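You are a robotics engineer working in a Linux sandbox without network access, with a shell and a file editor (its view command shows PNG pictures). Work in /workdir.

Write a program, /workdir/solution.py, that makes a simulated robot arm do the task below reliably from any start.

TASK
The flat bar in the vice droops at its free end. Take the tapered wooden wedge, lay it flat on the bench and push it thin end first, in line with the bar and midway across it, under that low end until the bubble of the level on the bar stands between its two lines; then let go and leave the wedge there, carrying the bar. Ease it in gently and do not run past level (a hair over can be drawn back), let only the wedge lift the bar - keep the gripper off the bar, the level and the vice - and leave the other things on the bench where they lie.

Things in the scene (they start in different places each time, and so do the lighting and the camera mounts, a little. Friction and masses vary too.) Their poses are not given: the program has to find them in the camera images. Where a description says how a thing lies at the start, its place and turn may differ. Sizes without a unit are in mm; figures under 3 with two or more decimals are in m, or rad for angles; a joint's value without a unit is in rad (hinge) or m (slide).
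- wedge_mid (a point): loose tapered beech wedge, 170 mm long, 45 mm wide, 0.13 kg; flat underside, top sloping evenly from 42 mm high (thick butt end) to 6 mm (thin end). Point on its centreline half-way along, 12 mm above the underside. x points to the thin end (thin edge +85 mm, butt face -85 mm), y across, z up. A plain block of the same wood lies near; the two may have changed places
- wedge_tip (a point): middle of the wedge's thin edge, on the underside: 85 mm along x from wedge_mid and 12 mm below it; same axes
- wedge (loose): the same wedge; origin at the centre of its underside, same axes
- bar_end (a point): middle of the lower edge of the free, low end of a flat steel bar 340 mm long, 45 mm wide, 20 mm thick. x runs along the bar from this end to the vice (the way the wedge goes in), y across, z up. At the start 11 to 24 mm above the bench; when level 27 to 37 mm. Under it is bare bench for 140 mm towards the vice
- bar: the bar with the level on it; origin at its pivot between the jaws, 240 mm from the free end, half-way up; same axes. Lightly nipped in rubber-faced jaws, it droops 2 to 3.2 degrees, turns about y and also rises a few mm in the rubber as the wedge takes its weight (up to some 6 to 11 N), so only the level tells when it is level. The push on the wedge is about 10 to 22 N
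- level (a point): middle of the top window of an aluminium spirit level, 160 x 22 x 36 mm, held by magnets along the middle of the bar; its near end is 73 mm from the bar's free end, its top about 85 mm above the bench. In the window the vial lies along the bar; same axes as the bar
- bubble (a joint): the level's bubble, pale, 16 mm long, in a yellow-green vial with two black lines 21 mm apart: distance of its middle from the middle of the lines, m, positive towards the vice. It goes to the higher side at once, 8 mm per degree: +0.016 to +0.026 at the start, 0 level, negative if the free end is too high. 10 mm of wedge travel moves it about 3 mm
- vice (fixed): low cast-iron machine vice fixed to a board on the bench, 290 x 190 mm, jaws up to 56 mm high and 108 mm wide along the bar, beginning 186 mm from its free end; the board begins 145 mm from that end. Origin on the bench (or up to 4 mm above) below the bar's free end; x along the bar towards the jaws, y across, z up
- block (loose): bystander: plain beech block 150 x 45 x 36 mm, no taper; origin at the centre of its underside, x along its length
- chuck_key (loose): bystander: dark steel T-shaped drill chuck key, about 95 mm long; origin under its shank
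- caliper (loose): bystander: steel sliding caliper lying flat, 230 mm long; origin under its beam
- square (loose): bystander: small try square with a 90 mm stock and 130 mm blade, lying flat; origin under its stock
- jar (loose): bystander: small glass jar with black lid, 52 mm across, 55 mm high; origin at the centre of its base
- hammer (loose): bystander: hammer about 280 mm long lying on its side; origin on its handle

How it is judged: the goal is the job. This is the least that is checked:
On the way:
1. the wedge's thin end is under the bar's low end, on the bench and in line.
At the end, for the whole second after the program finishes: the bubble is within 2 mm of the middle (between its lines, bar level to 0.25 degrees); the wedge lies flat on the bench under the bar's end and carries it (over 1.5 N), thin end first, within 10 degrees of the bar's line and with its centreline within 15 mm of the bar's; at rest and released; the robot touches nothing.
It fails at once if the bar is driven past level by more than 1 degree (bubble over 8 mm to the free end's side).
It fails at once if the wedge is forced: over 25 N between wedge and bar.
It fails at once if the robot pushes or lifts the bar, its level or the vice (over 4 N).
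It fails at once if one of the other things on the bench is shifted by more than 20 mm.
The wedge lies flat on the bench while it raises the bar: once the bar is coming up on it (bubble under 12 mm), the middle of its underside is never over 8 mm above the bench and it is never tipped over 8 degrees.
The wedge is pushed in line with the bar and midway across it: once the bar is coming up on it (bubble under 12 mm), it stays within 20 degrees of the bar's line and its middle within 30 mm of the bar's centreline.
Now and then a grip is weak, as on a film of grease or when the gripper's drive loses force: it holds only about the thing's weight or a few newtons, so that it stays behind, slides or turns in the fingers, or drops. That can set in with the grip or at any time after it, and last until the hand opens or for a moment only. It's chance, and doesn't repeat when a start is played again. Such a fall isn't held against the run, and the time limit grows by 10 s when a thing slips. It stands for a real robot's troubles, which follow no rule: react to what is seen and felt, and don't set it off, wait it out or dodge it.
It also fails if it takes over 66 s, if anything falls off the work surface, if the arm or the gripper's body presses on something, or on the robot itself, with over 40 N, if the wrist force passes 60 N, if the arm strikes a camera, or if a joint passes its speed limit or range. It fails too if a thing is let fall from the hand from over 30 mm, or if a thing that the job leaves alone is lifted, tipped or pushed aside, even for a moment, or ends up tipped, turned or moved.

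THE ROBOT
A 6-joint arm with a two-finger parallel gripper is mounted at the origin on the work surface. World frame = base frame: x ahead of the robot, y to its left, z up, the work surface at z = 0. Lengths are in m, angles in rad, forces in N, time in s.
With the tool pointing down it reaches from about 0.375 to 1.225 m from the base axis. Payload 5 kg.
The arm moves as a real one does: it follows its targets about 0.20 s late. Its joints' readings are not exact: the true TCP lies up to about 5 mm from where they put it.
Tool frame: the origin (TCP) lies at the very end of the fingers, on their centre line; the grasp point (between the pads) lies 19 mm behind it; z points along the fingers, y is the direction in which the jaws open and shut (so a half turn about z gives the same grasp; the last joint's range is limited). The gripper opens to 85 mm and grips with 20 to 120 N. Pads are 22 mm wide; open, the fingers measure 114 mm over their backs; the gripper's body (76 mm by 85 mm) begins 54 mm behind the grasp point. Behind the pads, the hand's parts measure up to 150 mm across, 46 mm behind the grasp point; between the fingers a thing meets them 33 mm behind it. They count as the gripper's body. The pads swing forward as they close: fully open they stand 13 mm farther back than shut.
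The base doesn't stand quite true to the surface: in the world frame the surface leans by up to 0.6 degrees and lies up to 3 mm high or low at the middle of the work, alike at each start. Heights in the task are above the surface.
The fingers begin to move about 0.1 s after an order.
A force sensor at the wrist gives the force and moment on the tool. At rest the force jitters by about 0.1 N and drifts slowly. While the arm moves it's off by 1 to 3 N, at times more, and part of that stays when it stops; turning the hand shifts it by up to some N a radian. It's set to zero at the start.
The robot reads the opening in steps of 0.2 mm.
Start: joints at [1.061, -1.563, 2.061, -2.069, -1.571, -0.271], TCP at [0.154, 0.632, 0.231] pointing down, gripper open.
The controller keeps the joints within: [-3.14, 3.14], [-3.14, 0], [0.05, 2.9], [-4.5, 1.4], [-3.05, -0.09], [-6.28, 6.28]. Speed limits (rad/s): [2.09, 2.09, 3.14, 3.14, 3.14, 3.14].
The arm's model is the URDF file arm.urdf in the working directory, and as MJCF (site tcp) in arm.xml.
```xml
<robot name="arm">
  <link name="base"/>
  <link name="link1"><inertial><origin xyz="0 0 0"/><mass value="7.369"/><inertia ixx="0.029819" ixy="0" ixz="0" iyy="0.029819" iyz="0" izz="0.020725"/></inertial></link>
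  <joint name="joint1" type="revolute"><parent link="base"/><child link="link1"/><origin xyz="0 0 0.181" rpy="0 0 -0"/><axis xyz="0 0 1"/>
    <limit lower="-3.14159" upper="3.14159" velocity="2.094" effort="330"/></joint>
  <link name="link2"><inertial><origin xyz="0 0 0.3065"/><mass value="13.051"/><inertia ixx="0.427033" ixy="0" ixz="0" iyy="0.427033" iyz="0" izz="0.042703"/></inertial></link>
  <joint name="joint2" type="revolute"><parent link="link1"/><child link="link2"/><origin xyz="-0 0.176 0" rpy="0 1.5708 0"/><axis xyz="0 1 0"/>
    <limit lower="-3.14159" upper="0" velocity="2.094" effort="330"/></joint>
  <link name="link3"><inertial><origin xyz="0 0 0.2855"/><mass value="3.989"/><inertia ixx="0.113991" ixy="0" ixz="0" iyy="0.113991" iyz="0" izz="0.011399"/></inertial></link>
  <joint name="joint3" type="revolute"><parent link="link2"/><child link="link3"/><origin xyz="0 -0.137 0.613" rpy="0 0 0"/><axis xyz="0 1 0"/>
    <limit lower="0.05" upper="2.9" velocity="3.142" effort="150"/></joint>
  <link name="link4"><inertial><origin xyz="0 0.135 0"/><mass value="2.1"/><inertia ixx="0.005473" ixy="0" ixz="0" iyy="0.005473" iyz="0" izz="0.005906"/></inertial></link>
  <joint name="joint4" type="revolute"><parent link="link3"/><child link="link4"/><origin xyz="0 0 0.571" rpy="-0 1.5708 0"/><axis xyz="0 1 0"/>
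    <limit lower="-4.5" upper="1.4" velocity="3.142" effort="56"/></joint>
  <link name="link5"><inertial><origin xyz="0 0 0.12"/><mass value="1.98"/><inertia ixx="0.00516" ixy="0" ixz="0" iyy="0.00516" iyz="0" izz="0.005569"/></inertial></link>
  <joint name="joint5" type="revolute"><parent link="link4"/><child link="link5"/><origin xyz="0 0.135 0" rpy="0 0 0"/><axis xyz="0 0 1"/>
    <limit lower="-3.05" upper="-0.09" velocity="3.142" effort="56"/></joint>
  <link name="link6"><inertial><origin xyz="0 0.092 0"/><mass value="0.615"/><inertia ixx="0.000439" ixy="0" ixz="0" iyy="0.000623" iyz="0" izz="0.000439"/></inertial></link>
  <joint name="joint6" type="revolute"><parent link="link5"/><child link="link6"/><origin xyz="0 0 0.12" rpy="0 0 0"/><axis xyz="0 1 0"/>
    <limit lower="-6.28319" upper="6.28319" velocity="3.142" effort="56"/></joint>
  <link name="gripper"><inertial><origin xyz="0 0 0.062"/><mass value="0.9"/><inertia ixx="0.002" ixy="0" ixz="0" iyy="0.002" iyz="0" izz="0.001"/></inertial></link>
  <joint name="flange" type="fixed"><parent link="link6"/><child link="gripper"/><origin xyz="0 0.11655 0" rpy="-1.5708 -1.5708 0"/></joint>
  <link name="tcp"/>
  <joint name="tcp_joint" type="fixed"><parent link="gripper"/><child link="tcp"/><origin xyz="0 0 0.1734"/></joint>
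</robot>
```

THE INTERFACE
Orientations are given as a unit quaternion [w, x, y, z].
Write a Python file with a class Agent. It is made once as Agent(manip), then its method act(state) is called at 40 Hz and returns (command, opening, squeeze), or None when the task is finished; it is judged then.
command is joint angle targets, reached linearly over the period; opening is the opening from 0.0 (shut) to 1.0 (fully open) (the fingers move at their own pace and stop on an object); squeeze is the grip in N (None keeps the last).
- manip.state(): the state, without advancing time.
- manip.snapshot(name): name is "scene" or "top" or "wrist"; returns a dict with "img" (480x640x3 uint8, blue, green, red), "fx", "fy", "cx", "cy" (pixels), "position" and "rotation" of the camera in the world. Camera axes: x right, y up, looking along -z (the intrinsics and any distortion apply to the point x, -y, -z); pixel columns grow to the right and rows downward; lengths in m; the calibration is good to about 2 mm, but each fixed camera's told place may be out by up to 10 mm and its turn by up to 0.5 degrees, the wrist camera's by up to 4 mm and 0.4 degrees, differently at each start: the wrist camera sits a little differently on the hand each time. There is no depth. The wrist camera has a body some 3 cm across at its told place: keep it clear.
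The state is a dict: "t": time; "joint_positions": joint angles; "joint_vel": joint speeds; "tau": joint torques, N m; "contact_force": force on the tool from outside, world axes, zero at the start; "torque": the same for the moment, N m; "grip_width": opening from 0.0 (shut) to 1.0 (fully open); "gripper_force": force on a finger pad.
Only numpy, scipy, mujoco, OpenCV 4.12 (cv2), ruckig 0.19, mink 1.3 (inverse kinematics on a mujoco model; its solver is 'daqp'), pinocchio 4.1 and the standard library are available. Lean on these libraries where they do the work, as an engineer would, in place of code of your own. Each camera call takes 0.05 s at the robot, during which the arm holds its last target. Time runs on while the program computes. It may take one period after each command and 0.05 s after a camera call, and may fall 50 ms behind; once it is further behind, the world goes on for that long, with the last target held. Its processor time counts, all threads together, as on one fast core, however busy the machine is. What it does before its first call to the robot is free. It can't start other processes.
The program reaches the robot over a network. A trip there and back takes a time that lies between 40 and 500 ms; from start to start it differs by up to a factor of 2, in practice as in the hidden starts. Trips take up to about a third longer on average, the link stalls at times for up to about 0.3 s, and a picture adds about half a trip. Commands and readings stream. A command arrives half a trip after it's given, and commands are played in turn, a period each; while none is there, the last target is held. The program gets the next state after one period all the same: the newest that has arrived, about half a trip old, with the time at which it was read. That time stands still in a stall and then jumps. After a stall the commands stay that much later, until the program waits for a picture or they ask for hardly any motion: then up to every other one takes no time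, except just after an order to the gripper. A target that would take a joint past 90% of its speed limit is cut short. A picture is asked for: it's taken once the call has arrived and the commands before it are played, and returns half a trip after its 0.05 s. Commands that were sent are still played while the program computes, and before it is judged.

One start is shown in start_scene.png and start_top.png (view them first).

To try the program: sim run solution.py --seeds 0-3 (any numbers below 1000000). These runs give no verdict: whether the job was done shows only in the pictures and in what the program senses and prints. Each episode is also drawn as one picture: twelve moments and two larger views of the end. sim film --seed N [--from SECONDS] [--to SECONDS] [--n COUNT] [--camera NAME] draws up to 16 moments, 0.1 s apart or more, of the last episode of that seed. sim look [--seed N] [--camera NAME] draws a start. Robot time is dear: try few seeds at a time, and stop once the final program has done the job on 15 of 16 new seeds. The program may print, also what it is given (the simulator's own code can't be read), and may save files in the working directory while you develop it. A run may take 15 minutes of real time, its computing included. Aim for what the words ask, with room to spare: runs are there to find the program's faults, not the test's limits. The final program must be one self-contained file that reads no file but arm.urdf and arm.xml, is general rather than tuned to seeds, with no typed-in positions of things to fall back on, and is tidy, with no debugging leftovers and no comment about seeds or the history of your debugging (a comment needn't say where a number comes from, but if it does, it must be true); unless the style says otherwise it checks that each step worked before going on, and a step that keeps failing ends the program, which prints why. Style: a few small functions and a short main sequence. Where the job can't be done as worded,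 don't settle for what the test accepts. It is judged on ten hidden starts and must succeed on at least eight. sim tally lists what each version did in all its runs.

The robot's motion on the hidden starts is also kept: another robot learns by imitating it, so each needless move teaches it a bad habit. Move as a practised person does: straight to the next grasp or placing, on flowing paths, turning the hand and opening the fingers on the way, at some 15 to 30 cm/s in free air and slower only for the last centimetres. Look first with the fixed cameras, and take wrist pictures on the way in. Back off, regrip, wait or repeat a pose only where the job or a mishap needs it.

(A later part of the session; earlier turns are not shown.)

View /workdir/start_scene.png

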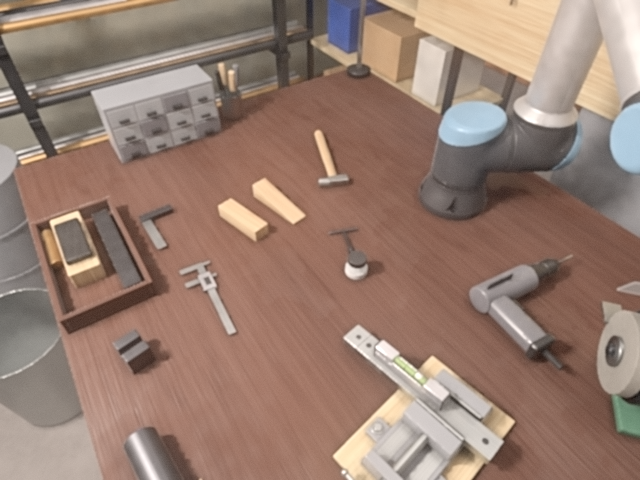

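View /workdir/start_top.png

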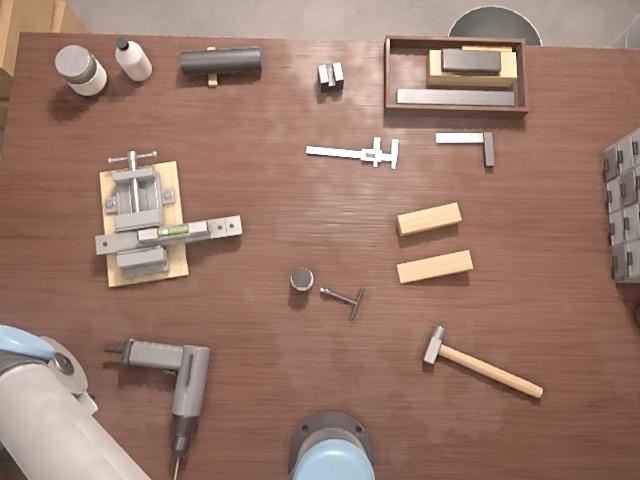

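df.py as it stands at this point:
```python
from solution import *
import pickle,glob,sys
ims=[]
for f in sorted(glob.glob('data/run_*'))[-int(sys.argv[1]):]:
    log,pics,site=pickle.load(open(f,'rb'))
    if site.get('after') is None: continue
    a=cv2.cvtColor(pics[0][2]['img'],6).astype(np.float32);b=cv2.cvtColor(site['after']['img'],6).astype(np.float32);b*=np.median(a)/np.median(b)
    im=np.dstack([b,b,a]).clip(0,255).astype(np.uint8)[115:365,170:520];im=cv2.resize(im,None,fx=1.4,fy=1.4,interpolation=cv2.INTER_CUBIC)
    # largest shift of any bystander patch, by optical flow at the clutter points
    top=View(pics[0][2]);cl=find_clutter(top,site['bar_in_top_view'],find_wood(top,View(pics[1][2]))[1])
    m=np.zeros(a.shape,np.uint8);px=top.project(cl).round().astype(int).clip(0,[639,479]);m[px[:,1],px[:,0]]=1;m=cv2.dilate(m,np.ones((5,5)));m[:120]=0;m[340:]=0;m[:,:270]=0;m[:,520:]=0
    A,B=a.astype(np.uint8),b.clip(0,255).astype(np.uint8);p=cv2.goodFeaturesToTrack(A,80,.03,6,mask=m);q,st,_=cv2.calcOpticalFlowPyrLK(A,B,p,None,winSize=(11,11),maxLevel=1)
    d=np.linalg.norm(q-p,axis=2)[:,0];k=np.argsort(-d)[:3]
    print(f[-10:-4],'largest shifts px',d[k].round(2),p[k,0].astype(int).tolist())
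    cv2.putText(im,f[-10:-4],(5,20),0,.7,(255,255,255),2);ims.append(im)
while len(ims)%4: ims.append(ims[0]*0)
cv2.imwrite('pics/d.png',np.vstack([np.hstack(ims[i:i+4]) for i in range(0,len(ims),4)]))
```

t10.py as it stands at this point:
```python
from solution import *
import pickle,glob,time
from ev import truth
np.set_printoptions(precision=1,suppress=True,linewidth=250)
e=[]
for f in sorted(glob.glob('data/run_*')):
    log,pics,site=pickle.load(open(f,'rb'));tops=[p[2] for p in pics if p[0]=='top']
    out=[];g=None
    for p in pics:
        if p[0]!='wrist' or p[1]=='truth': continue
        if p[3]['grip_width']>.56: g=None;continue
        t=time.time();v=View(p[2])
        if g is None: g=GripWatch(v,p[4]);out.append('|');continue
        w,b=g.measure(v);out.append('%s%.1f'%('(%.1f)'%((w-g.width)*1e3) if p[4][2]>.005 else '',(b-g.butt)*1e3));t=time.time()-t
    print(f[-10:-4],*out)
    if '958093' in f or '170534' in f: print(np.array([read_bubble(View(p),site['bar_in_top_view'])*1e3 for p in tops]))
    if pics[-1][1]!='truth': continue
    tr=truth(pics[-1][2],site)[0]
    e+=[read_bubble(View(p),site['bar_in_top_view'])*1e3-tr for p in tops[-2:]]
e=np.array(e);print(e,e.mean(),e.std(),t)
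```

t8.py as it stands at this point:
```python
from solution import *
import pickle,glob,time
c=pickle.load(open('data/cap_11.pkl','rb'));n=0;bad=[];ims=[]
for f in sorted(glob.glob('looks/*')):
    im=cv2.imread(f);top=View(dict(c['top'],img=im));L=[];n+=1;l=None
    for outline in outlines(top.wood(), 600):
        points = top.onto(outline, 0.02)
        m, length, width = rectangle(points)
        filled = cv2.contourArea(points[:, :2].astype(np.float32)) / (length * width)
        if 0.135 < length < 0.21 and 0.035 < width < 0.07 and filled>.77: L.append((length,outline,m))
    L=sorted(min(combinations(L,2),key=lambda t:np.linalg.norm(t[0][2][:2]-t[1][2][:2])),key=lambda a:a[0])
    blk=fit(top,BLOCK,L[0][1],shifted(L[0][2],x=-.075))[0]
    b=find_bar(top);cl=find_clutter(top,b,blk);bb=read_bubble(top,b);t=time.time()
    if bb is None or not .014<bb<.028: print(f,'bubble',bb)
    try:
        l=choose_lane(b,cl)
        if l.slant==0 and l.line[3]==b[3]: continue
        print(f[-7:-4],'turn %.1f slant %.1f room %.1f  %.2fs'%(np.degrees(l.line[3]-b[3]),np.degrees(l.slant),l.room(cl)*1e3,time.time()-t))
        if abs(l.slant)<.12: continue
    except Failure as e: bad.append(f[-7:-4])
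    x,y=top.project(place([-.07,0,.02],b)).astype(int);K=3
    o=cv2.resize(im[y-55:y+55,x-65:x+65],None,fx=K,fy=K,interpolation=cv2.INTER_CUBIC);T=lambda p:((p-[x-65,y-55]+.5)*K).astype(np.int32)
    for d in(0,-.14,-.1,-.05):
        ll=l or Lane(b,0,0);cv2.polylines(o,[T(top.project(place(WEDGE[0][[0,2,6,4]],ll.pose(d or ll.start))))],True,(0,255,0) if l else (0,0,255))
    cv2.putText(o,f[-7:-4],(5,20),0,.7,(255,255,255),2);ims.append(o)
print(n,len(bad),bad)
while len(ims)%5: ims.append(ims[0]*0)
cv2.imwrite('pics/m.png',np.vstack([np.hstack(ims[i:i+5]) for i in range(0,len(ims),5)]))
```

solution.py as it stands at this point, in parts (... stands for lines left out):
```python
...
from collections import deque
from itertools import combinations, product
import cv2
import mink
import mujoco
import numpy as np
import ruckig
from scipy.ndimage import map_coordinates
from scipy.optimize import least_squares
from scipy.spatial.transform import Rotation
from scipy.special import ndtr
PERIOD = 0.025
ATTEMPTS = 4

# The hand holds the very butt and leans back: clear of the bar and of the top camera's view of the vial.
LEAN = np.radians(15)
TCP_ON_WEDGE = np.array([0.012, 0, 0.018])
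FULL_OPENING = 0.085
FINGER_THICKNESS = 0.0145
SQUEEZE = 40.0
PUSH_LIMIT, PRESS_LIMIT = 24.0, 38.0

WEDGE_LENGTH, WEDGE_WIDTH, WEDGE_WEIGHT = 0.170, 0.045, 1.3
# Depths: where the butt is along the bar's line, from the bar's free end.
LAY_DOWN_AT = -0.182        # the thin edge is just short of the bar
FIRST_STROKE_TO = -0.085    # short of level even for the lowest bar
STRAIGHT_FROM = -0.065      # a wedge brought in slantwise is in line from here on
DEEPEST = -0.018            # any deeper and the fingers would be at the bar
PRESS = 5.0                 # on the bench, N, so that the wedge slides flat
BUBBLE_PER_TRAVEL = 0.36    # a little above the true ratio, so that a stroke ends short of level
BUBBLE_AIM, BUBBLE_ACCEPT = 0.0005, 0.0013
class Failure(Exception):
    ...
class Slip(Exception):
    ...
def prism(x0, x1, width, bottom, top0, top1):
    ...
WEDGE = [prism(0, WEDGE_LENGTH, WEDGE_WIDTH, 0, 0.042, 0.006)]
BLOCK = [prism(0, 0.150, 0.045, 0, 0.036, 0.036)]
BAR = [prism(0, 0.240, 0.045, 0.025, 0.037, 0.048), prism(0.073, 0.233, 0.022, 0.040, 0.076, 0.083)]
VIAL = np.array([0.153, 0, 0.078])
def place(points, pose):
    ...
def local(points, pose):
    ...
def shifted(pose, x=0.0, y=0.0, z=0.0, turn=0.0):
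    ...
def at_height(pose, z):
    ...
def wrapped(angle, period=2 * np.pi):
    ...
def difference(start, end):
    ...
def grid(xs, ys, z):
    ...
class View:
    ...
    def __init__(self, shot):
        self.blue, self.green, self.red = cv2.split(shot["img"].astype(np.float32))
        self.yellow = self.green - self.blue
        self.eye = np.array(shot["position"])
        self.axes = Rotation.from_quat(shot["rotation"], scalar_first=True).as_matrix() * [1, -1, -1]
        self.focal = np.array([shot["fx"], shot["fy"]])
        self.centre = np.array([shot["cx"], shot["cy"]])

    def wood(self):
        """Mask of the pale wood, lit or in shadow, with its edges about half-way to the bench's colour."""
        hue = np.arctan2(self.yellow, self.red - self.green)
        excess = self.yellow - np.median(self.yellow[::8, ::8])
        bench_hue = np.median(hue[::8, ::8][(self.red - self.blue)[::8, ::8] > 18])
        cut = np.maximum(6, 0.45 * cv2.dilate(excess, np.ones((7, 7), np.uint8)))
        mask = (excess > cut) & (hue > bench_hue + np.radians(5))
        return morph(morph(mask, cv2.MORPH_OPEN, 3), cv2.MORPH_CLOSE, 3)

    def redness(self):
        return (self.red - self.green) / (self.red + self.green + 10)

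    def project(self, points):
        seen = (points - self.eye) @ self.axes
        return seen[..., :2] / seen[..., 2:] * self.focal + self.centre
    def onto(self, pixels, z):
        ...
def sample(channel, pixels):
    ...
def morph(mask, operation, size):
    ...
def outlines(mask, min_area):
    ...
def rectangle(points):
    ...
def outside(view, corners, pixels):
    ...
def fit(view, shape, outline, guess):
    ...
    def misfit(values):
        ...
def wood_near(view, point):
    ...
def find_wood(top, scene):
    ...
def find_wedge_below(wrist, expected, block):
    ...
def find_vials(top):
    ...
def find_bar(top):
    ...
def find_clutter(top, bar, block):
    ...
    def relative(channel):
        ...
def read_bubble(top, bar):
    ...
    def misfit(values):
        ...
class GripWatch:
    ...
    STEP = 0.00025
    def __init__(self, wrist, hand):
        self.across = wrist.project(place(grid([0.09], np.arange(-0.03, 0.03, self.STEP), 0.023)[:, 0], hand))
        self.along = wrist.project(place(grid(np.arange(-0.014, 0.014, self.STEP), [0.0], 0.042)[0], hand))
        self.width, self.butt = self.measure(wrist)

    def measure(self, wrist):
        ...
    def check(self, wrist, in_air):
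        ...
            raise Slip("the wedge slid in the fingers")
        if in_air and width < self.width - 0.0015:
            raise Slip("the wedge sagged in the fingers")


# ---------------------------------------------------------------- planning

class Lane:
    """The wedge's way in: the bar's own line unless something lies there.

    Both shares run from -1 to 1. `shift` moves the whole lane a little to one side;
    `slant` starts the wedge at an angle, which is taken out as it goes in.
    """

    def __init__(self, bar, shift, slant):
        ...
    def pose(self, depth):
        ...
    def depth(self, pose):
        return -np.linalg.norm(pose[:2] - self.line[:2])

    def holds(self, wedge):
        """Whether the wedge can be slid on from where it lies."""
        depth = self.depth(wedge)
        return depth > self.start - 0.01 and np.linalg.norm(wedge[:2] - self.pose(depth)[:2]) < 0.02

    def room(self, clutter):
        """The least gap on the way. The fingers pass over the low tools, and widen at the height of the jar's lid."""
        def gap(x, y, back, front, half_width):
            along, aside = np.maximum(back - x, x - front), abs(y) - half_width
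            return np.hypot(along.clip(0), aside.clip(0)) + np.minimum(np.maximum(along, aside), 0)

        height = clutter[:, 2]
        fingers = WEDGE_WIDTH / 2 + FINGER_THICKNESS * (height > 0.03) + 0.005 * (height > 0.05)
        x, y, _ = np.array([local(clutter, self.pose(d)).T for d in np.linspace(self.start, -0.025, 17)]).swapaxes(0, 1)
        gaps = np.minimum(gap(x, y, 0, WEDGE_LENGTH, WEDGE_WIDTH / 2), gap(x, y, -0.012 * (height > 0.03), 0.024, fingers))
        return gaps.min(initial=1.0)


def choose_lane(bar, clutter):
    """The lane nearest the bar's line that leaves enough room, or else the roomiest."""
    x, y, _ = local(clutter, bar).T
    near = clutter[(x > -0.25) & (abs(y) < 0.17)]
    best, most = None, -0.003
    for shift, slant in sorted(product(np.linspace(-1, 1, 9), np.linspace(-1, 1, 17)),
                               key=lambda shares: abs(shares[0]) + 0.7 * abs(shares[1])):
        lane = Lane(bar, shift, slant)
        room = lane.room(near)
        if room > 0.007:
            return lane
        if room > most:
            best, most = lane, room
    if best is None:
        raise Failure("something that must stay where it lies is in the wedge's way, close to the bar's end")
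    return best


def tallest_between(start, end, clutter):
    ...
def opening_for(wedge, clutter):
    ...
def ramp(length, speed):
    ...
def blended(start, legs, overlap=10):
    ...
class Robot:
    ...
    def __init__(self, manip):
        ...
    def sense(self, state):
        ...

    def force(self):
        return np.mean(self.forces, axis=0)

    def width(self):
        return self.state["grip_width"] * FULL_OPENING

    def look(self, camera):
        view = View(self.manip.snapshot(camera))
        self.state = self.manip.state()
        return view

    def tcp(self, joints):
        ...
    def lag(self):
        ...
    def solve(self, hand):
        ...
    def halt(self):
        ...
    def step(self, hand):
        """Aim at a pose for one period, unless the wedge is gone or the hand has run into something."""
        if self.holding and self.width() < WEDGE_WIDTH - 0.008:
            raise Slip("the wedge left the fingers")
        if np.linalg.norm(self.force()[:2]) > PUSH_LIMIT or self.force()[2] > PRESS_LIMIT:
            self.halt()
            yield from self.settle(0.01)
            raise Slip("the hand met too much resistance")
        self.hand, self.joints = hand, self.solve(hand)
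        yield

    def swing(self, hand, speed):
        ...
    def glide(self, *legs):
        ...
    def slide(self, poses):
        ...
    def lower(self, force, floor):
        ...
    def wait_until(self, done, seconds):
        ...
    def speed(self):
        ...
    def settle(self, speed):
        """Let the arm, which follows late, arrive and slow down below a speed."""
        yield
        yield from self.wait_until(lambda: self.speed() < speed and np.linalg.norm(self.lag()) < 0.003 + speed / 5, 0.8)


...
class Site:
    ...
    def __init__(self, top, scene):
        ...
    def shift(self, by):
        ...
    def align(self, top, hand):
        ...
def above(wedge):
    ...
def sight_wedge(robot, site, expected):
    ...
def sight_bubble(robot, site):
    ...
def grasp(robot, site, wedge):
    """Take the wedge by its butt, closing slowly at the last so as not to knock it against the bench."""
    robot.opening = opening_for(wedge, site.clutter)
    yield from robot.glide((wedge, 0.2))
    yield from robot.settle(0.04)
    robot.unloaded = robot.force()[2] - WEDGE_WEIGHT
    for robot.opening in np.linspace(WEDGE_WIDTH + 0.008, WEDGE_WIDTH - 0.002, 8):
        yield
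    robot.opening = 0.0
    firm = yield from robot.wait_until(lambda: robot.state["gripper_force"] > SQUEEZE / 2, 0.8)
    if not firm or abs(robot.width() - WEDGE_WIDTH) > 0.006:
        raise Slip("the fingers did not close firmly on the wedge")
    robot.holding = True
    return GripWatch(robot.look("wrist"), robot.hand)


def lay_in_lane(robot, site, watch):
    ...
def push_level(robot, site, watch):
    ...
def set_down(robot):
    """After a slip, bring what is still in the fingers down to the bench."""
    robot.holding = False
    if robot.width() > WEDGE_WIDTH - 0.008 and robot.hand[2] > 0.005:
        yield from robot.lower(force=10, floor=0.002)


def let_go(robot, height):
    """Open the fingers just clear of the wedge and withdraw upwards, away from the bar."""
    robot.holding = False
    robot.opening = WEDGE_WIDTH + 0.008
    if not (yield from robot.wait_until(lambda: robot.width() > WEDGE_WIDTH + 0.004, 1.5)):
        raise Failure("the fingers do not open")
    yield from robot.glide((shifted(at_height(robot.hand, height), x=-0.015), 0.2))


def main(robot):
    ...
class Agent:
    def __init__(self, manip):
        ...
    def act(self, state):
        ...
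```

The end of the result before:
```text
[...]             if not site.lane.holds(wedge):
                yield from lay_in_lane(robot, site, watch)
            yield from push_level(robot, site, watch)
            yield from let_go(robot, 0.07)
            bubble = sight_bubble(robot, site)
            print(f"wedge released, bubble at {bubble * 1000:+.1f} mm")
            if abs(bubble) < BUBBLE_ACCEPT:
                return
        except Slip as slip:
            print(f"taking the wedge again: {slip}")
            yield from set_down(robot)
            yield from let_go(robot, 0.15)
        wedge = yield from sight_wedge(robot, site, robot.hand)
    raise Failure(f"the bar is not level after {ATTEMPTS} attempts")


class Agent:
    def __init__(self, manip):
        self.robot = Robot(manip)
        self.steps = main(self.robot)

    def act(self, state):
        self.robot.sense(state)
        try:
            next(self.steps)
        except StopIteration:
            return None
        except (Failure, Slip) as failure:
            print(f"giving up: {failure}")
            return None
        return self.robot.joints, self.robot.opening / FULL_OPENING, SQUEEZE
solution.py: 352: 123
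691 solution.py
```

```bash
cd /workdir; python - <<'E'
s=open('solution.py').read()
def rep(a,b):
    global s
    assert s.count(a)==1,a
    s=s.replace(a,b)
def sect(a,b,new):
    global s
    i=s.index(a);j=s.index(b,i);s=s[:i]+new+s[j:]
sect("    def room(self","def choose_lane",'''    def room(self, clutter):
        """The least gap on the way in. The fingers pass over the low tools, and widen at the jar's height."""
        points = np.array([local(clutter, self.pose(depth)) for depth in np.linspace(self.start, -0.025, 17)])
        tall = clutter[:, 2] > 0.03
        fingers = WEDGE_WIDTH / 2 + FINGER_THICKNESS + 0.005 * (clutter[tall, 2] > 0.05)
        return min(gap(points, 0, WEDGE_LENGTH, WEDGE_WIDTH / 2), gap(points[:, tall], -0.012, 0.024, fingers))


''')
rep("class Lane:",'''def gap(points, back, front, half_width):
    """Least distance of points from a rectangle along the x axis; negative if one lies inside it."""
    along = np.maximum(back - points[..., 0], points[..., 0] - front)
    aside = abs(points[..., 1]) - half_width
    return (np.hypot(along.clip(0), aside.clip(0)) + np.maximum(along, aside).clip(max=0)).min(initial=1.0)


class Lane:''')
rep('''    robot.holding = False
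    if robot.width() > WEDGE_WIDTH - 0.008 and robot.hand[2] > 0.005:
''','''    if robot.holding and robot.between_fingers() and robot.hand[2] > 0.005:
''')
rep("if self.holding and self.width() < WEDGE_WIDTH - 0.008:","if self.holding and not self.between_fingers():")
rep('''    def look(self''','''    def between_fingers(self):
        """Whether the fingers still stand the wedge's width apart."""
        return abs(self.width() - WEDGE_WIDTH) < 0.007

    def look(self''')
rep("if not firm or abs(robot.width() - WEDGE_WIDTH) > 0.006:","if not (firm and robot.between_fingers()):")
rep('''        yield from robot.lower(force=10, floor=0.002)
''','''        robot.holding = False
        yield from robot.lower(force=10, floor=0.002)
''')
rep('''        yield from self.wait_until(lambda: self.speed() < speed and np.linalg.norm(self.lag()) < 0.003 + speed / 5, 0.8)
''','''        near = 0.003 + speed / 5
        yield from self.wait_until(lambda: self.speed() < speed and np.linalg.norm(self.lag()) < near, 0.8)
''')
rep('''    for robot.opening in np.linspace(WEDGE_WIDTH + 0.008, WEDGE_WIDTH - 0.002, 8):
        yield
''','''    for opening in np.linspace(WEDGE_WIDTH + 0.008, WEDGE_WIDTH - 0.002, 8):
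        robot.opening = opening
        yield
''')
rep("PUSH_LIMIT, PRESS_LIMIT = 24.0, 38.0\n","PUSH_LIMIT, PRESS_LIMIT = 24.0, 38.0    # N, along and onto the bench\n")
open('solution.py','w').write(s)
E
python t8.py | tail -1
cat > t11.py <<'E'
from solution import *
import pickle,glob
c=pickle.load(open('data/cap_11.pkl','rb'));R=[]
for f in sorted(glob.glob('looks/*')):
    top=View(dict(c['top'],img=cv2.imread(f)));L=[];O=[]
    for o in outlines(top.wood(), 300):
        p = top.onto(o, 0.02);m,l,w = rectangle(p);fl = cv2.contourArea(p[:, :2].astype(np.float32)) / (l*w)
        (L if 0.135 < l < 0.21 and 0.035 < w < 0.07 and fl>.77 else O).append((l,o,m,p))
    L=sorted(min(combinations(L,2),key=lambda t:np.linalg.norm(t[0][2][:2]-t[1][2][:2])),key=lambda a:a[0])
    w=min([fit(top,WEDGE,L[1][1],shifted(shifted(L[1][2],turn=t),x=-.085)) for t in(0,np.pi)],key=lambda a:a[1].mean())[0]
    R.append((round(1e3*min(gap(local(o[3],w),-.01,.035,.0485) for o in O)),round(1e3*gap(local(L[0][3],w),-.01,.035,.042)),f[-7:-4]))
print(sorted(R)[:5],sorted(R,key=lambda r:r[1])[:5])
E
python t11.py; cat solution.py dev_tail.py > dev.py; sim run dev.py --seeds 500-507 | grep -v drawn; python ev.py 8; python df.py 8
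```

View /workdir/pics/d.png

View /workdir/pics/e.png

```text
148 9 ['102', '123', '135', '202', '239', '259', '264', '267', '295']
[(41, 104, '274'), (49, 63, '115'), (64, 59, '127'), (64, 96, '212'), (75, 54, '270')] [(121, 13, '278'), (250, 17, '137'), (214, 19, '261'), (95, 20, '107'), (89, 20, '216')]
seed 500: ran (23.82 s, 0.09 s of it while the program computed)
  peaks (forces smoothed over 0.04 s; joint_speed as a share of its limit): {'wrist_N': 15.28, 'joint_speed': 0.45}
  printed:
      lane turn 0.0 slant -0.0 room 32.3
      align [-0.7 -1.   0. ]
      t 14.4 depth -85.0 bubble 11.21 F [-4.4  0.2  3.8]
      t 15.9 depth -53.9 bubble 2.26 F [-7.3  0.2  4. ]
      t 16.9 depth -47.6 bubble -0.21 F [-8.3  0.   3.8]
      t 18.1 depth -62.6 bubble 0.14 F [-0.4  0.1  0. ]
    wedge released, bubble at +0.1 mm
      done at 18.1 [(0.1, 0.3), (-0.2, 0.1), (None, 0.1), (None, 0.3), (None, 0.3)] [13.7 45.2]
       data/run_1799216373636.pkl
seed 501: ran (23.14 s, 0.09 s of it while the program computed)
  peaks (forces smoothed over 0.04 s; joint_speed as a share of its limit): {'wrist_N': 14.13, 'joint_speed': 0.47}
  printed:
      lane turn 0.0 slant -0.0 room 14.0
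      align [ 2.3 -0.8  0. ]
      t 14.1 depth -85.0 bubble 9.84 F [-5.3 -0.   3.6]
      t 15.6 depth -57.7 bubble 0.89 F [-7.9 -0.3  3.8]
      t 16.2 depth -55.2 bubble -0.14 F [-8.4 -0.1  3.8]
      t 17.4 depth -70.2 bubble -0.29 F [-0.6  0.   1.3]
    wedge released, bubble at -0.3 mm
      done at 17.4 [(0.0, -0.1), (0.0, 0.1), (None, 0.7), (None, 0.7), (None, 0.7)] [12.7 46.2]
       data/run_1799216369528.pkl
seed 502: ran (23.57 s, 0.08 s of it while the program computed)
  peaks (forces smoothed over 0.04 s; joint_speed as a share of its limit): {'wrist_N': 17.46, 'joint_speed': 0.39}
  printed:
      lane turn 0.0 slant -0.0 room 57.6
      align [ 4.3 -2.   0. ]
      t 14.4 depth -85.0 bubble 11.25 F [-4.9  0.3  4.4]
      t 15.9 depth -53.8 bubble 1.83 F [-7.5 -0.2  4.7]
      t 16.8 depth -48.7 bubble 0.14 F [-8.1  0.2  4.7]
      t 17.9 depth -63.7 bubble -0.02 F [-0.5 -0.4  0.7]
    wedge released, bubble at -0.0 mm
      done at 17.9 [(0.2, 2.0), (None, 2.3), (None, 2.3), (None, 2.6)] [10.8 44.7]
       data/run_1799216370624.pkl
seed 503: ran (23.31 s, 0.08 s of it while the program computed)
  peaks (forces smoothed over 0.04 s; joint_speed as a share of its limit): {'wrist_N': 11.99, 'joint_speed': 0.48}
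  printed:
      lane turn 0.0 slant 3.0 room 7.0
      align [ 2.6 -3.3  0. ]
      t 14.1 depth -85.0 bubble 12.22 F [-4.  -0.1  2.8]
      t 15.6 depth -51.1 bubble 1.77 F [-6.9  0.2  3.5]
      t 16.5 depth -46.1 bubble 0.37 F [-7.8  0.1  3.8]
      t 17.6 depth -61.1 bubble 0.73 F [-0.1  0.2  0.8]
    wedge released, bubble at +0.7 mm
      done at 17.6 [(0.0, 0.3), (0.3, 0.3), (None, 0.3), (None, 0.5), (None, 0.5)] [13.1 45. ]
       data/run_1799216373789.pkl
seed 504: ran (23.12 s, 0.08 s of it while the program computed)
  peaks (forces smoothed over 0.04 s; joint_speed as a share of its limit): {'wrist_N': 17.68, 'joint_speed': 0.53}
  printed:
      lane turn 3.5 slant -0.0 room 10.0
      align [-0.7 -0.5  0. ]
      t 13.7 depth -85.0 bubble 13.44 F [-2.5  0.3  3.2]
      t 15.2 depth -47.7 bubble 1.84 F [-5.6  0.2  3.1]
      t 16.2 depth -42.6 bubble -0.02 F [-6.5  0.2  3.2]
      t 17.3 depth -57.6 bubble -0.21 F [0.7 0.4 0.8]
    wedge released, bubble at -0.2 mm
      done at 17.3 [(-0.6, 0.0), (-0.3, 0.0), (None, 0.3), (None, 0.3), (None, 0.3)] [13.2 45. ]
       data/run_1799216396661.pkl
seed 505: ran (30.22 s, 0.08 s of it while the program computed)
  peaks (forces smoothed over 0.04 s; joint_speed as a share of its limit): {'wrist_N': 12.23, 'joint_speed': 0.45}
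  printed:
      lane turn 0.0 slant -12.0 room 8.4
    taking the wedge again: the wedge sagged in the fingers
      align [-0.  -2.4  0. ]
      t 21.1 depth -85.0 bubble 8.69 F [-4.6 -0.2  2.6]
      t 22.6 depth -60.9 bubble 1.02 F [-7.  -0.1  3.4]
      t 23.3 depth -58.0 bubble 0.31 F [-7.4  0.   3. ]
      t 24.4 depth -73.0 bubble 0.29 F [-0.1 -0.1  0.5]
    wedge released, bubble at +0.3 mm
      done at 24.4 [(-2.1, -1.1), (-0.2, 0.0), (-0.3, 0.0), (None, 0.0), (None, 0.0), (None, 0.0)] [12.7 45. ]
       data/run_1799216407575.pkl
seed 506: ran (23.72 s, 0.07 s of it while the program computed)
  peaks (forces smoothed over 0.04 s; joint_speed as a share of its limit): {'wrist_N': 19.19, 'joint_speed': 0.42}
  printed:
      lane turn 0.0 slant -0.0 room 50.1
      align [0.3 2.2 0. ]
      t 14.3 depth -85.0 bubble 9.73 F [-4.7 -0.1  4.3]
      t 15.8 depth -58.0 bubble 1.85 F [-7.4 -0.2  4.2]
      t 16.7 depth -52.8 bubble 0.24 F [-7.9  0.1  4. ]
      t 17.9 depth -67.8 bubble -0.13 F [0.2 0.3 0.8]
    wedge released, bubble at -0.1 mm
      done at 17.9 [(0.0, 0.1), (None, 0.4), (None, 0.4), (None, 0.4)] [13.6 46.2]
       data/run_1799216400554.pkl
seed 507: ran (1.72 s, 0.2 s of it while the program computed)
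  peaks (forces smoothed over 0.04 s; joint_speed as a share of its limit): {'wrist_N': 0.03, 'joint_speed': 0.0}
  printed:
    GIVING UP something that must stay where it lies is in the wedge's way, close to the bar's end
       data/run_1799216377963.pkl
8 run
369528 truth 0.18 (lines 21.5) top [-0.14, -0.29] err -0.48 tan -0.15 0.36 Fmax 16 land z [1.3 1.1]
370624 truth 0.56 (lines 21.1) top [0.14, -0.02] err -0.58 tan -0.26 0.22 Fmax 19 land z [-0.1 -0.1]
373636 truth 0.00 (lines 21.0) top [-0.21, 0.14] err 0.14 tan -0.19 0.26 Fmax 30 land z [1.4 1.4]
373789 truth 0.06 (lines 21.4) top [0.37, 0.73] err 0.67 tan -0.14 0.34 Fmax 29 land z [2.6 2.3]
data/run_1799216377963.pkl no truth
396661 truth -0.37 (lines 21.1) top [-0.02, -0.21] err 0.16 tan -0.09 0.21 Fmax 26 land z [0.9 0.5]
400554 truth -0.43 (lines 21.4) top [0.24, -0.13] err 0.30 tan -0.22 0.19 Fmax 21 land z [-0.4 -0.3]
407575 truth 0.19 (lines 21.0) top [0.31, 0.29] err 0.10 tan -0.10 0.38 Fmax 22 land z [2.7 2.5]
369528 largest shifts px [0.08 0.08 0.05] [[298, 261], [307, 152], [294, 278]]
370624 largest shifts px [0.06 0.05 0.04] [[276, 294], [479, 177], [329, 278]]
373636 largest shifts px [0.57 0.56 0.56] [[389, 141], [402, 123], [458, 142]]
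373789 largest shifts px [8.6  0.73 0.71] [[315, 154], [323, 287], [303, 291]]
396661 largest shifts px [0.13 0.1  0.09] [[392, 208], [319, 296], [354, 265]]
400554 largest shifts px [0.15 0.11 0.1 ] [[415, 152], [368, 291], [348, 317]]
407575 largest shifts px [0.08 0.06 0.06] [[496, 138], [449, 124], [410, 204]]
```

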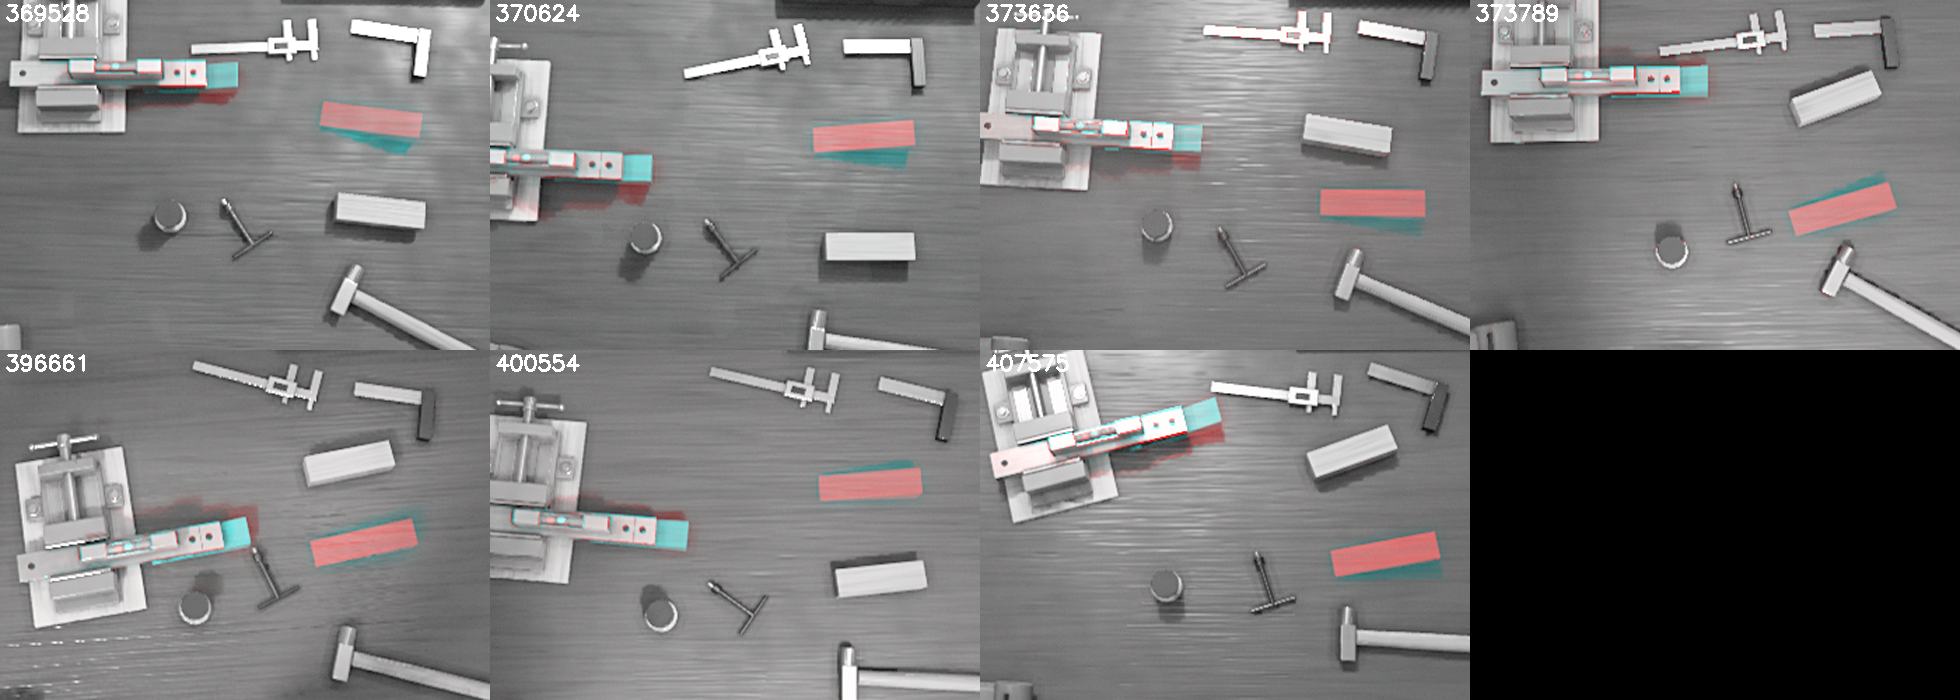

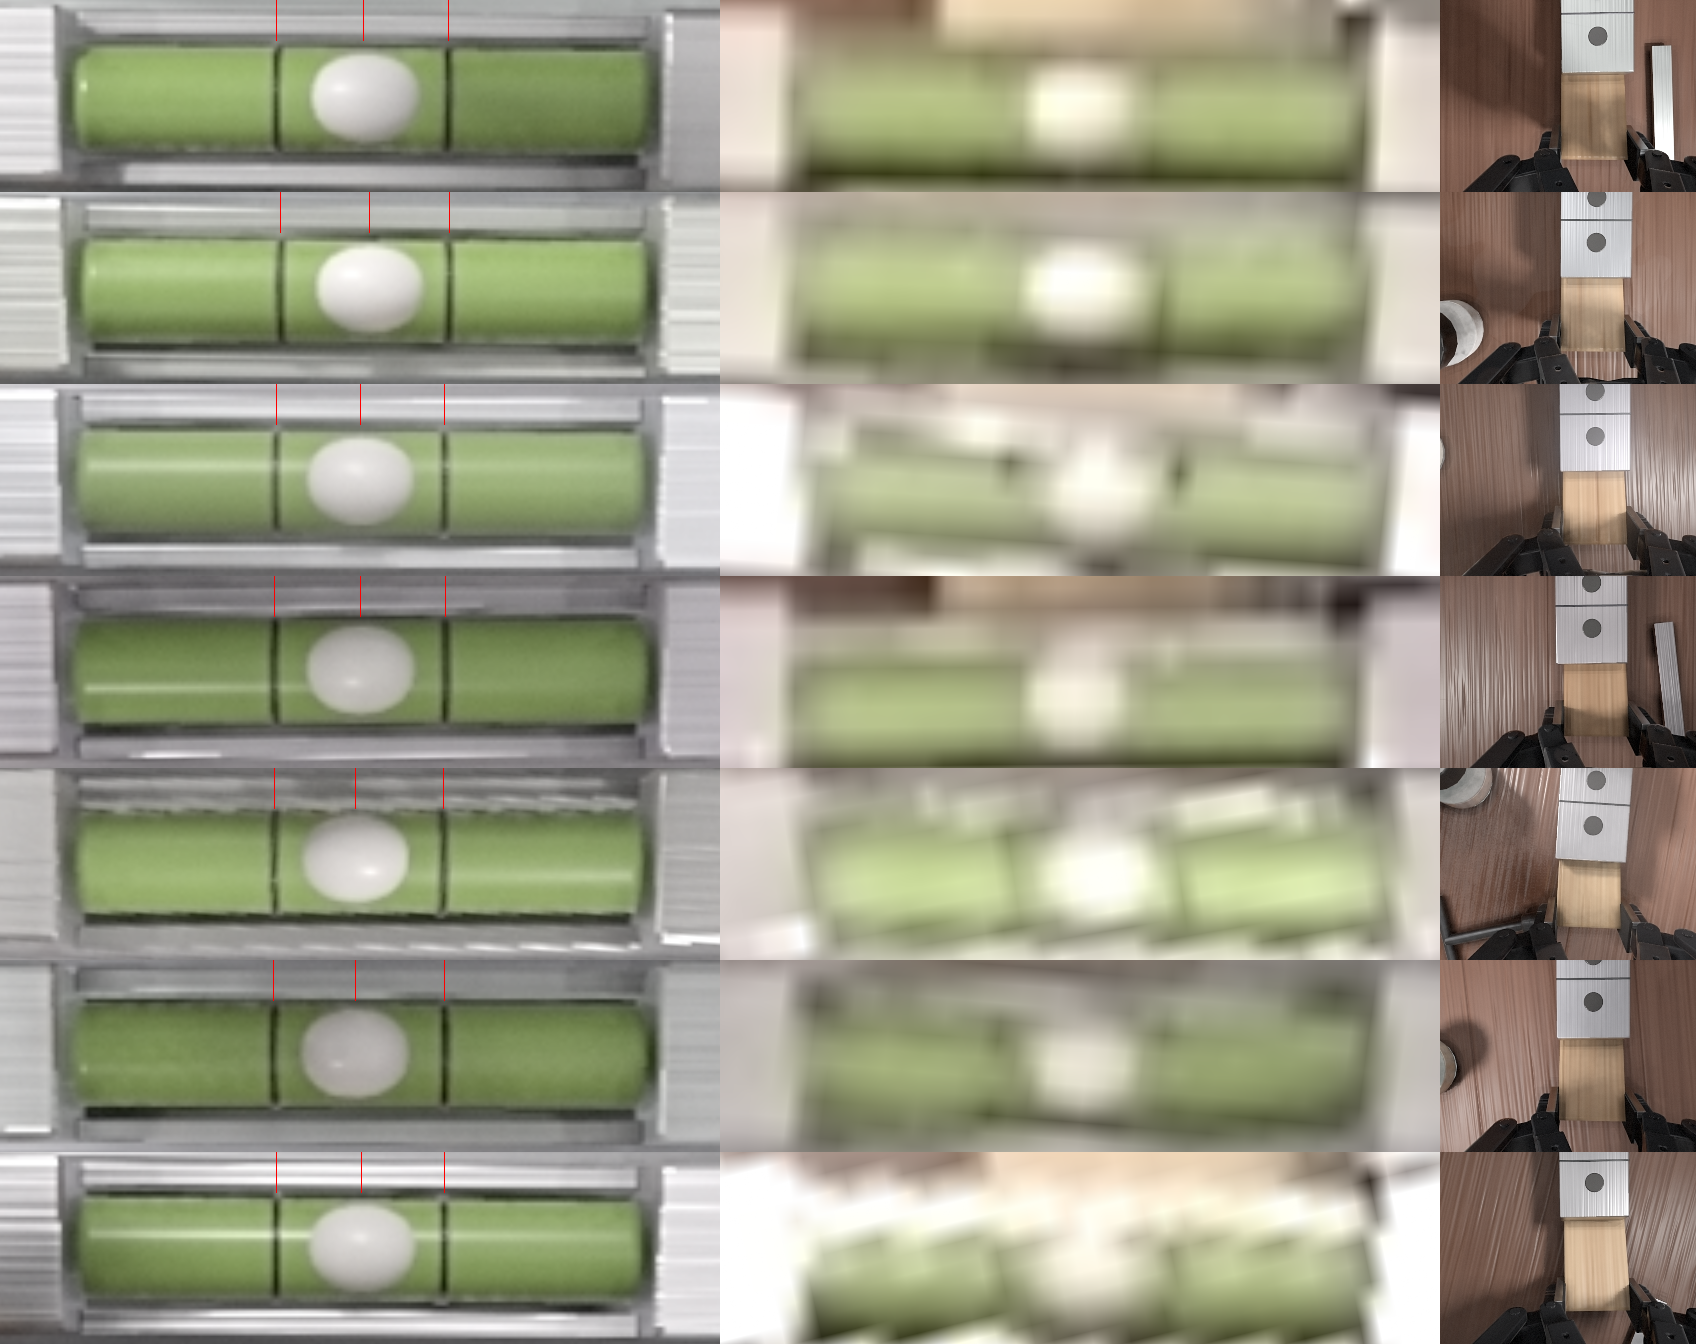

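```bash
cd /workdir; cat > t12.py <<'E'
from solution import *
import pickle,glob
L=lambda k:pickle.load(open(glob.glob(f'data/run_*{k}.pkl')[0],'rb'))
log,pics,site=L('377963');top=View(pics[0][2]);b=site['bar_in_top_view'];x,y=top.project(place([-.07,0,.02],b)).astype(int)
o=cv2.resize(pics[0][2]['img'][y-60:y+60,x-80:x+80],None,fx=4,fy=4,interpolation=cv2.INTER_CUBIC);T=lambda p:((p-[x-80,y-60]+.5)*4).astype(np.int32)
cv2.polylines(o,[T(top.project(place([[0,.0225,0],[-.18,.0225,0],[-.18,-.0225,0],[0,-.0225,0]],b)))],True,(0,0,255))
cl=site['clutter']
for p in T(top.project(cl-np.outer(cl[:,2]<.03,[0,0,.012])))[::2]: cv2.circle(o,tuple(p),1,(255,100,0),-1)
ims=[o]
for k,idx in(('370624',(1,2)),('407575',(1,2))):
    ws=[p for p in L(k)[1] if p[0]=='wrist']
    for i in idx:
        im=ws[i][2]['img'].copy();cv2.drawContours(im,[c[:,None] for c in outlines(View(ws[i][2]).wood(),100)],-1,(0,255,0),1);ims.append(im)
ims.append(o*0);cv2.imwrite('pics/m.png',np.vstack([np.hstack(ims[:3]),np.hstack(ims[3:])]))
print(max(Lane(b,s,t).room(cl) for s in np.linspace(-1,1,9) for t in np.linspace(-1,1,17)))
v=View([p for p in L('370624')[1] if p[0]=='wrist'][1][2]);print(np.median(v.yellow),v.yellow[350:420:4,385],(v.red-v.green)[350:420:4,385])
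E
python t12.py
```

View /workdir/pics/m.png

```text
-0.007201093488370298
14.0 [20. 20. 20. 20. 21. 21. 21. 22. 21. 22. 21. 21. 17. 13. 13. 14. 14. 14.] [20. 20. 20. 20. 20. 20. 20. 20. 21. 20. 21. 20. 24. 29. 29. 28. 29. 30.]
```

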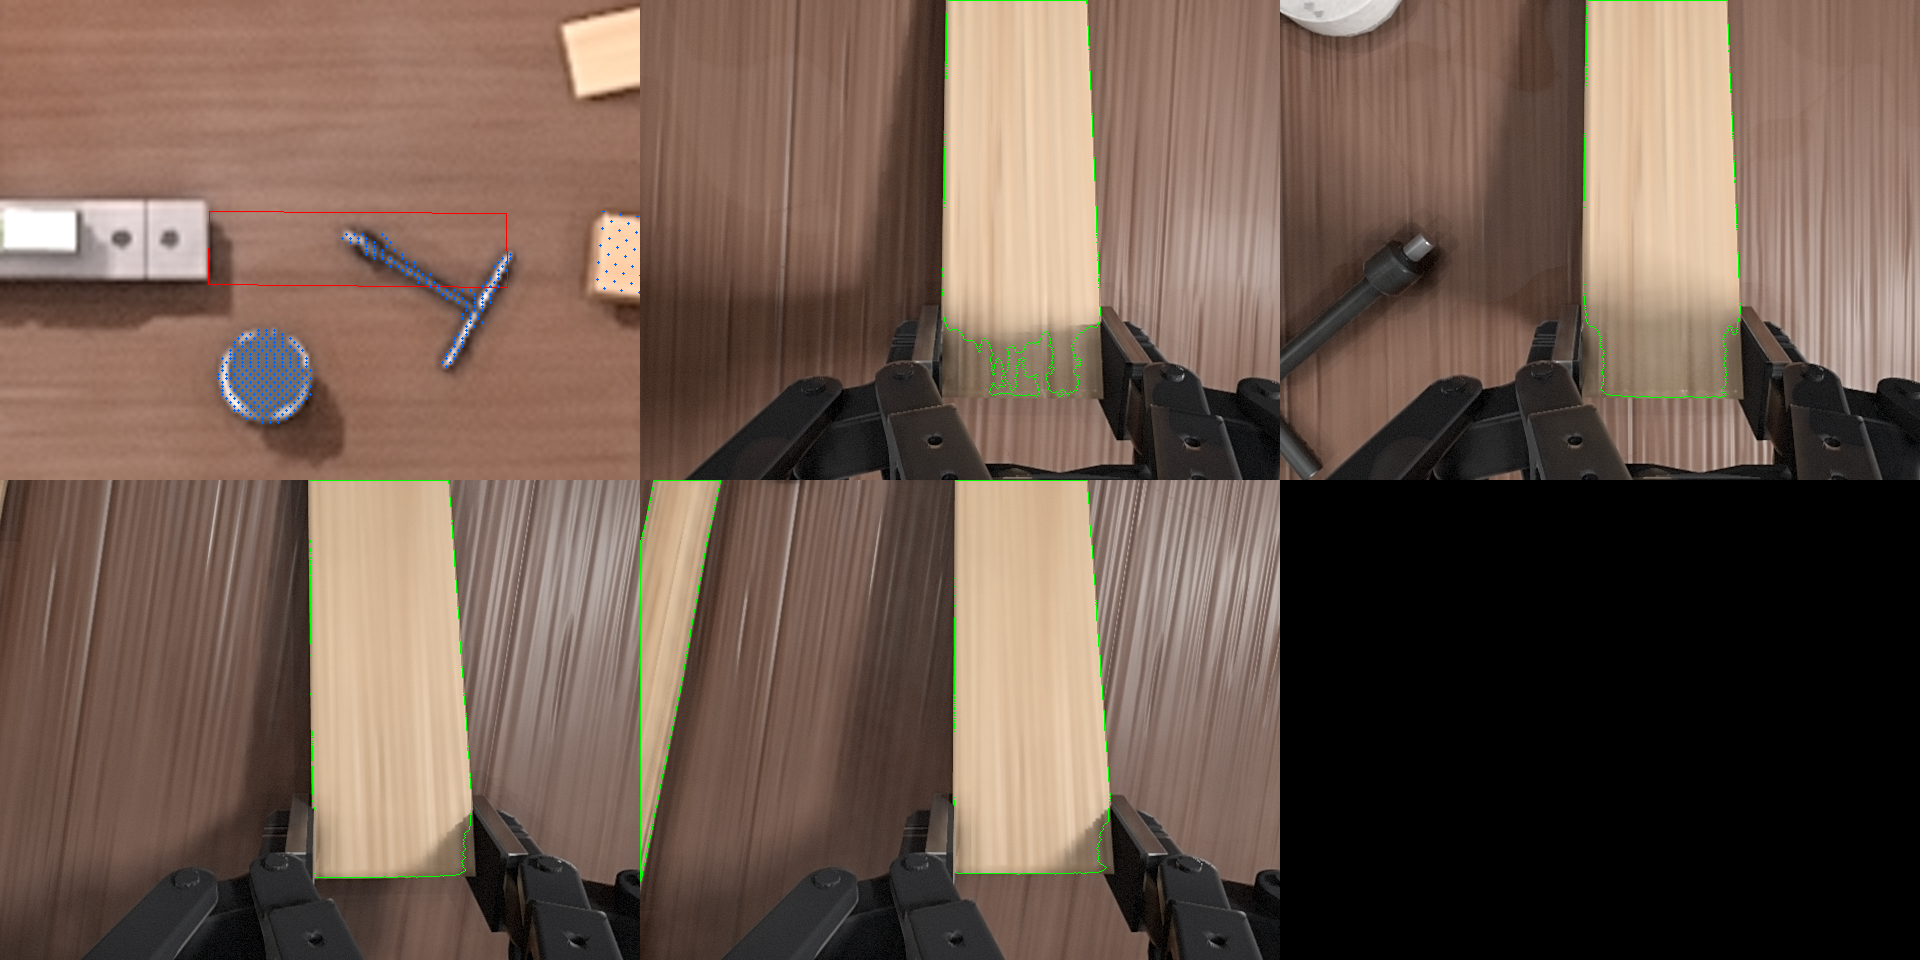

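```bash
cd /workdir; python - <<'E'
s=open('solution.py').read()
def rep(a,b):
    global s
    assert s.count(a)==1,a
    s=s.replace(a,b)
def sect(a,b,new):
    global s
    i=s.index(a);j=s.index(b,i);s=s[:i]+new+s[j:]
sect("    def wood(self):","    def redness",'''    def hue(self):
        """How much yellower in hue than the bench each pixel is, in degrees. Shadows hardly change it."""
        hue = np.degrees(np.arctan2(self.yellow, self.red - self.green))
        return hue - np.median(hue[::8, ::8][(self.red - self.blue)[::8, ::8] > 18])

    def wood(self):
        """Mask of the pale wood, with its edges about half-way to the bench's colour."""
        excess = self.yellow - np.median(self.yellow[::8, ::8])
        cut = np.maximum(6, 0.45 * cv2.dilate(excess, np.ones((7, 7), np.uint8)))
        return morph(morph((excess > cut) & (self.hue() > 5), cv2.MORPH_OPEN, 3), cv2.MORPH_CLOSE, 3)

''')
sect("        self.width, self.butt = self.measure(wrist)","    def check",'''        self.least_hue = 0.6 * np.median(sample(wrist.hue(), self.along[-30:]))
        self.width, self.butt = self.measure(wrist)

    def measure(self, wrist):
        """The lengths of wood on the two lines. Glare may streak the top, and the butt is often in shadow."""
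        across = sample(morph(wrist.wood(), cv2.MORPH_CLOSE, 17), self.across)
        along = sample(cv2.blur(wrist.hue(), (15, 1)), self.along) > self.least_hue
        return across.sum() * self.STEP, along.sum() * self.STEP

''')
open('solution.py','w').write(s)
E
python t10.py; python t8.py | tail -1
python - <<'E'
from solution import *
import pickle,glob
for k in('476926','509452'):
    log,pics,site=pickle.load(open(glob.glob(f'data/run_*{k}.pkl')[0],'rb'));ws=[p for p in pics if p[0]=='wrist']
    g=GripWatch(View(ws[1][2]),ws[1][4]);print(k,[round(1e3*(g.measure(View(p[2]))[1]-g.butt),1) for p in ws[2:5]])
E
```

```text
029907 | (-0.3)0.0 0.0 0.0 0.0
030962 | (-0.3)-0.3 (-0.6)0.0 0.3 0.3 0.3
031462 | (0.3)0.3 0.5 0.5
033018 | (0.0)0.0 0.3 0.3 0.3
204863 | (0.0)0.0 0.0 0.0 0.0
205135 | (-0.6)-0.3 (-0.6)-0.3 -0.3 -0.3 -0.3
205154 | (0.3)0.0 0.0 0.3 0.3
205837 | (0.0)-0.5 (0.0)-0.5 0.0 0.0 0.0
232723 | (-0.6)-0.5 (-0.3)0.3 0.8 1.0 1.3
234409 | (0.0)0.0 (0.6)0.0 0.0 0.0 0.0 0.0
236057 | (-0.2)-0.3 (-0.2)0.0 0.0 0.3 0.3
242275 | (-3.1)-2.5 | (-0.1)-0.3 (-0.3)0.0 0.3 0.0 0.3
434842 | (0.0)-0.5 | (0.0)-0.3 0.0 0.0 0.0
442482 | (0.0)-0.3 | | (-0.2)-0.3 (-0.2)0.0 0.3 0.0 0.3
476926 | (-0.3)-0.3 0.3 | 0.0 0.0 0.0
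509452 | (0.0)0.0 | 0.0 0.0 0.0
939908 | (0.0)0.0 | 0.3 0.0 0.0
942055 | (-0.6)-0.5 (0.0)0.0 -0.2 -0.2 -0.2 -0.2
944212
946705 | | (-0.3)-0.3 (-0.9)-0.3 0.0 0.0 0.0
958093 | (0.0)0.0 (0.3)0.3 0.5 0.3 | 0.0 0.0 -0.3 -0.3 | -0.3 1.7 | 0.0
[18.5 10.3  1.8  2.6  2.5  1.2  1.5  2.1  3.5  3.2  2.4  3.1  2.2  3.1]
150077 | (-0.1)0.0 0.0 0.3 0.3
152186 | (-0.6)-0.5 (0.0)0.0 -0.2 -0.2 -0.2
153368 | (0.0)-0.5 (-0.0)0.0 0.3 0.3 0.0
170534 | (0.0)0.0 (0.3)0.3 0.3 0.3 0.3 | 0.0 0.0 -0.3 -0.3 | 0.0 0.0
[18.5 18.3 10.4  1.5  0.1  1.1  1.2 -0.7 -0.7 -0.1  1.2  1.4 -0.4  0.1]
369528 | (0.0)0.0 (0.0)0.0 0.3 0.5 0.5
370624 | (0.2)0.3 0.3 0.3 0.3
373636 | (0.1)-0.3 (-0.2)-0.3 0.0 -0.3 0.0
373789 | (0.0)-0.3 (0.3)-0.3 -0.3 0.0 0.0
377963
396661 | (-0.6)-0.3 (-0.3)-0.3 -0.3 -0.3 -0.3
400554 | (0.0)-0.3 0.0 0.0 0.0
407575 | (-2.1)-1.3 | (-0.2)-0.3 (-0.3)0.0 0.0 0.0 0.0
[ 0.  -0.1  0.2  0.3 -0.4 -0.4  0.6  1.  -0.  -0.  -0.7 -0.8 -0.1 -0.2  0.2 -0.1  0.3  0.1 -0.9 -0.5  0.   0.4  0.2  0.1 -0.3 -0.6  0.3  0.3  0.7  1.   0.1  0.1  0.7  0.2 -0.5 -0.6 -0.4 -0.2  0.5  0.4  0.2  0.6  0.4  0.5  0.   0.6 -0.3 -0.5 -0.4
 -0.6 -0.2  0.1  0.3  0.7  0.4  0.2  0.7  0.3  0.1  0.1] 0.06911829177587621 0.4373841865444825 0.005845308303833008
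148 9 ['102', '123', '135', '202', '239', '259', '264', '267', '295']
476926 [np.float64(-0.3), np.float64(0.3), np.float64(13.8)]
509452 [np.float64(0.0), np.float64(14.5), np.float64(5.0)]
```

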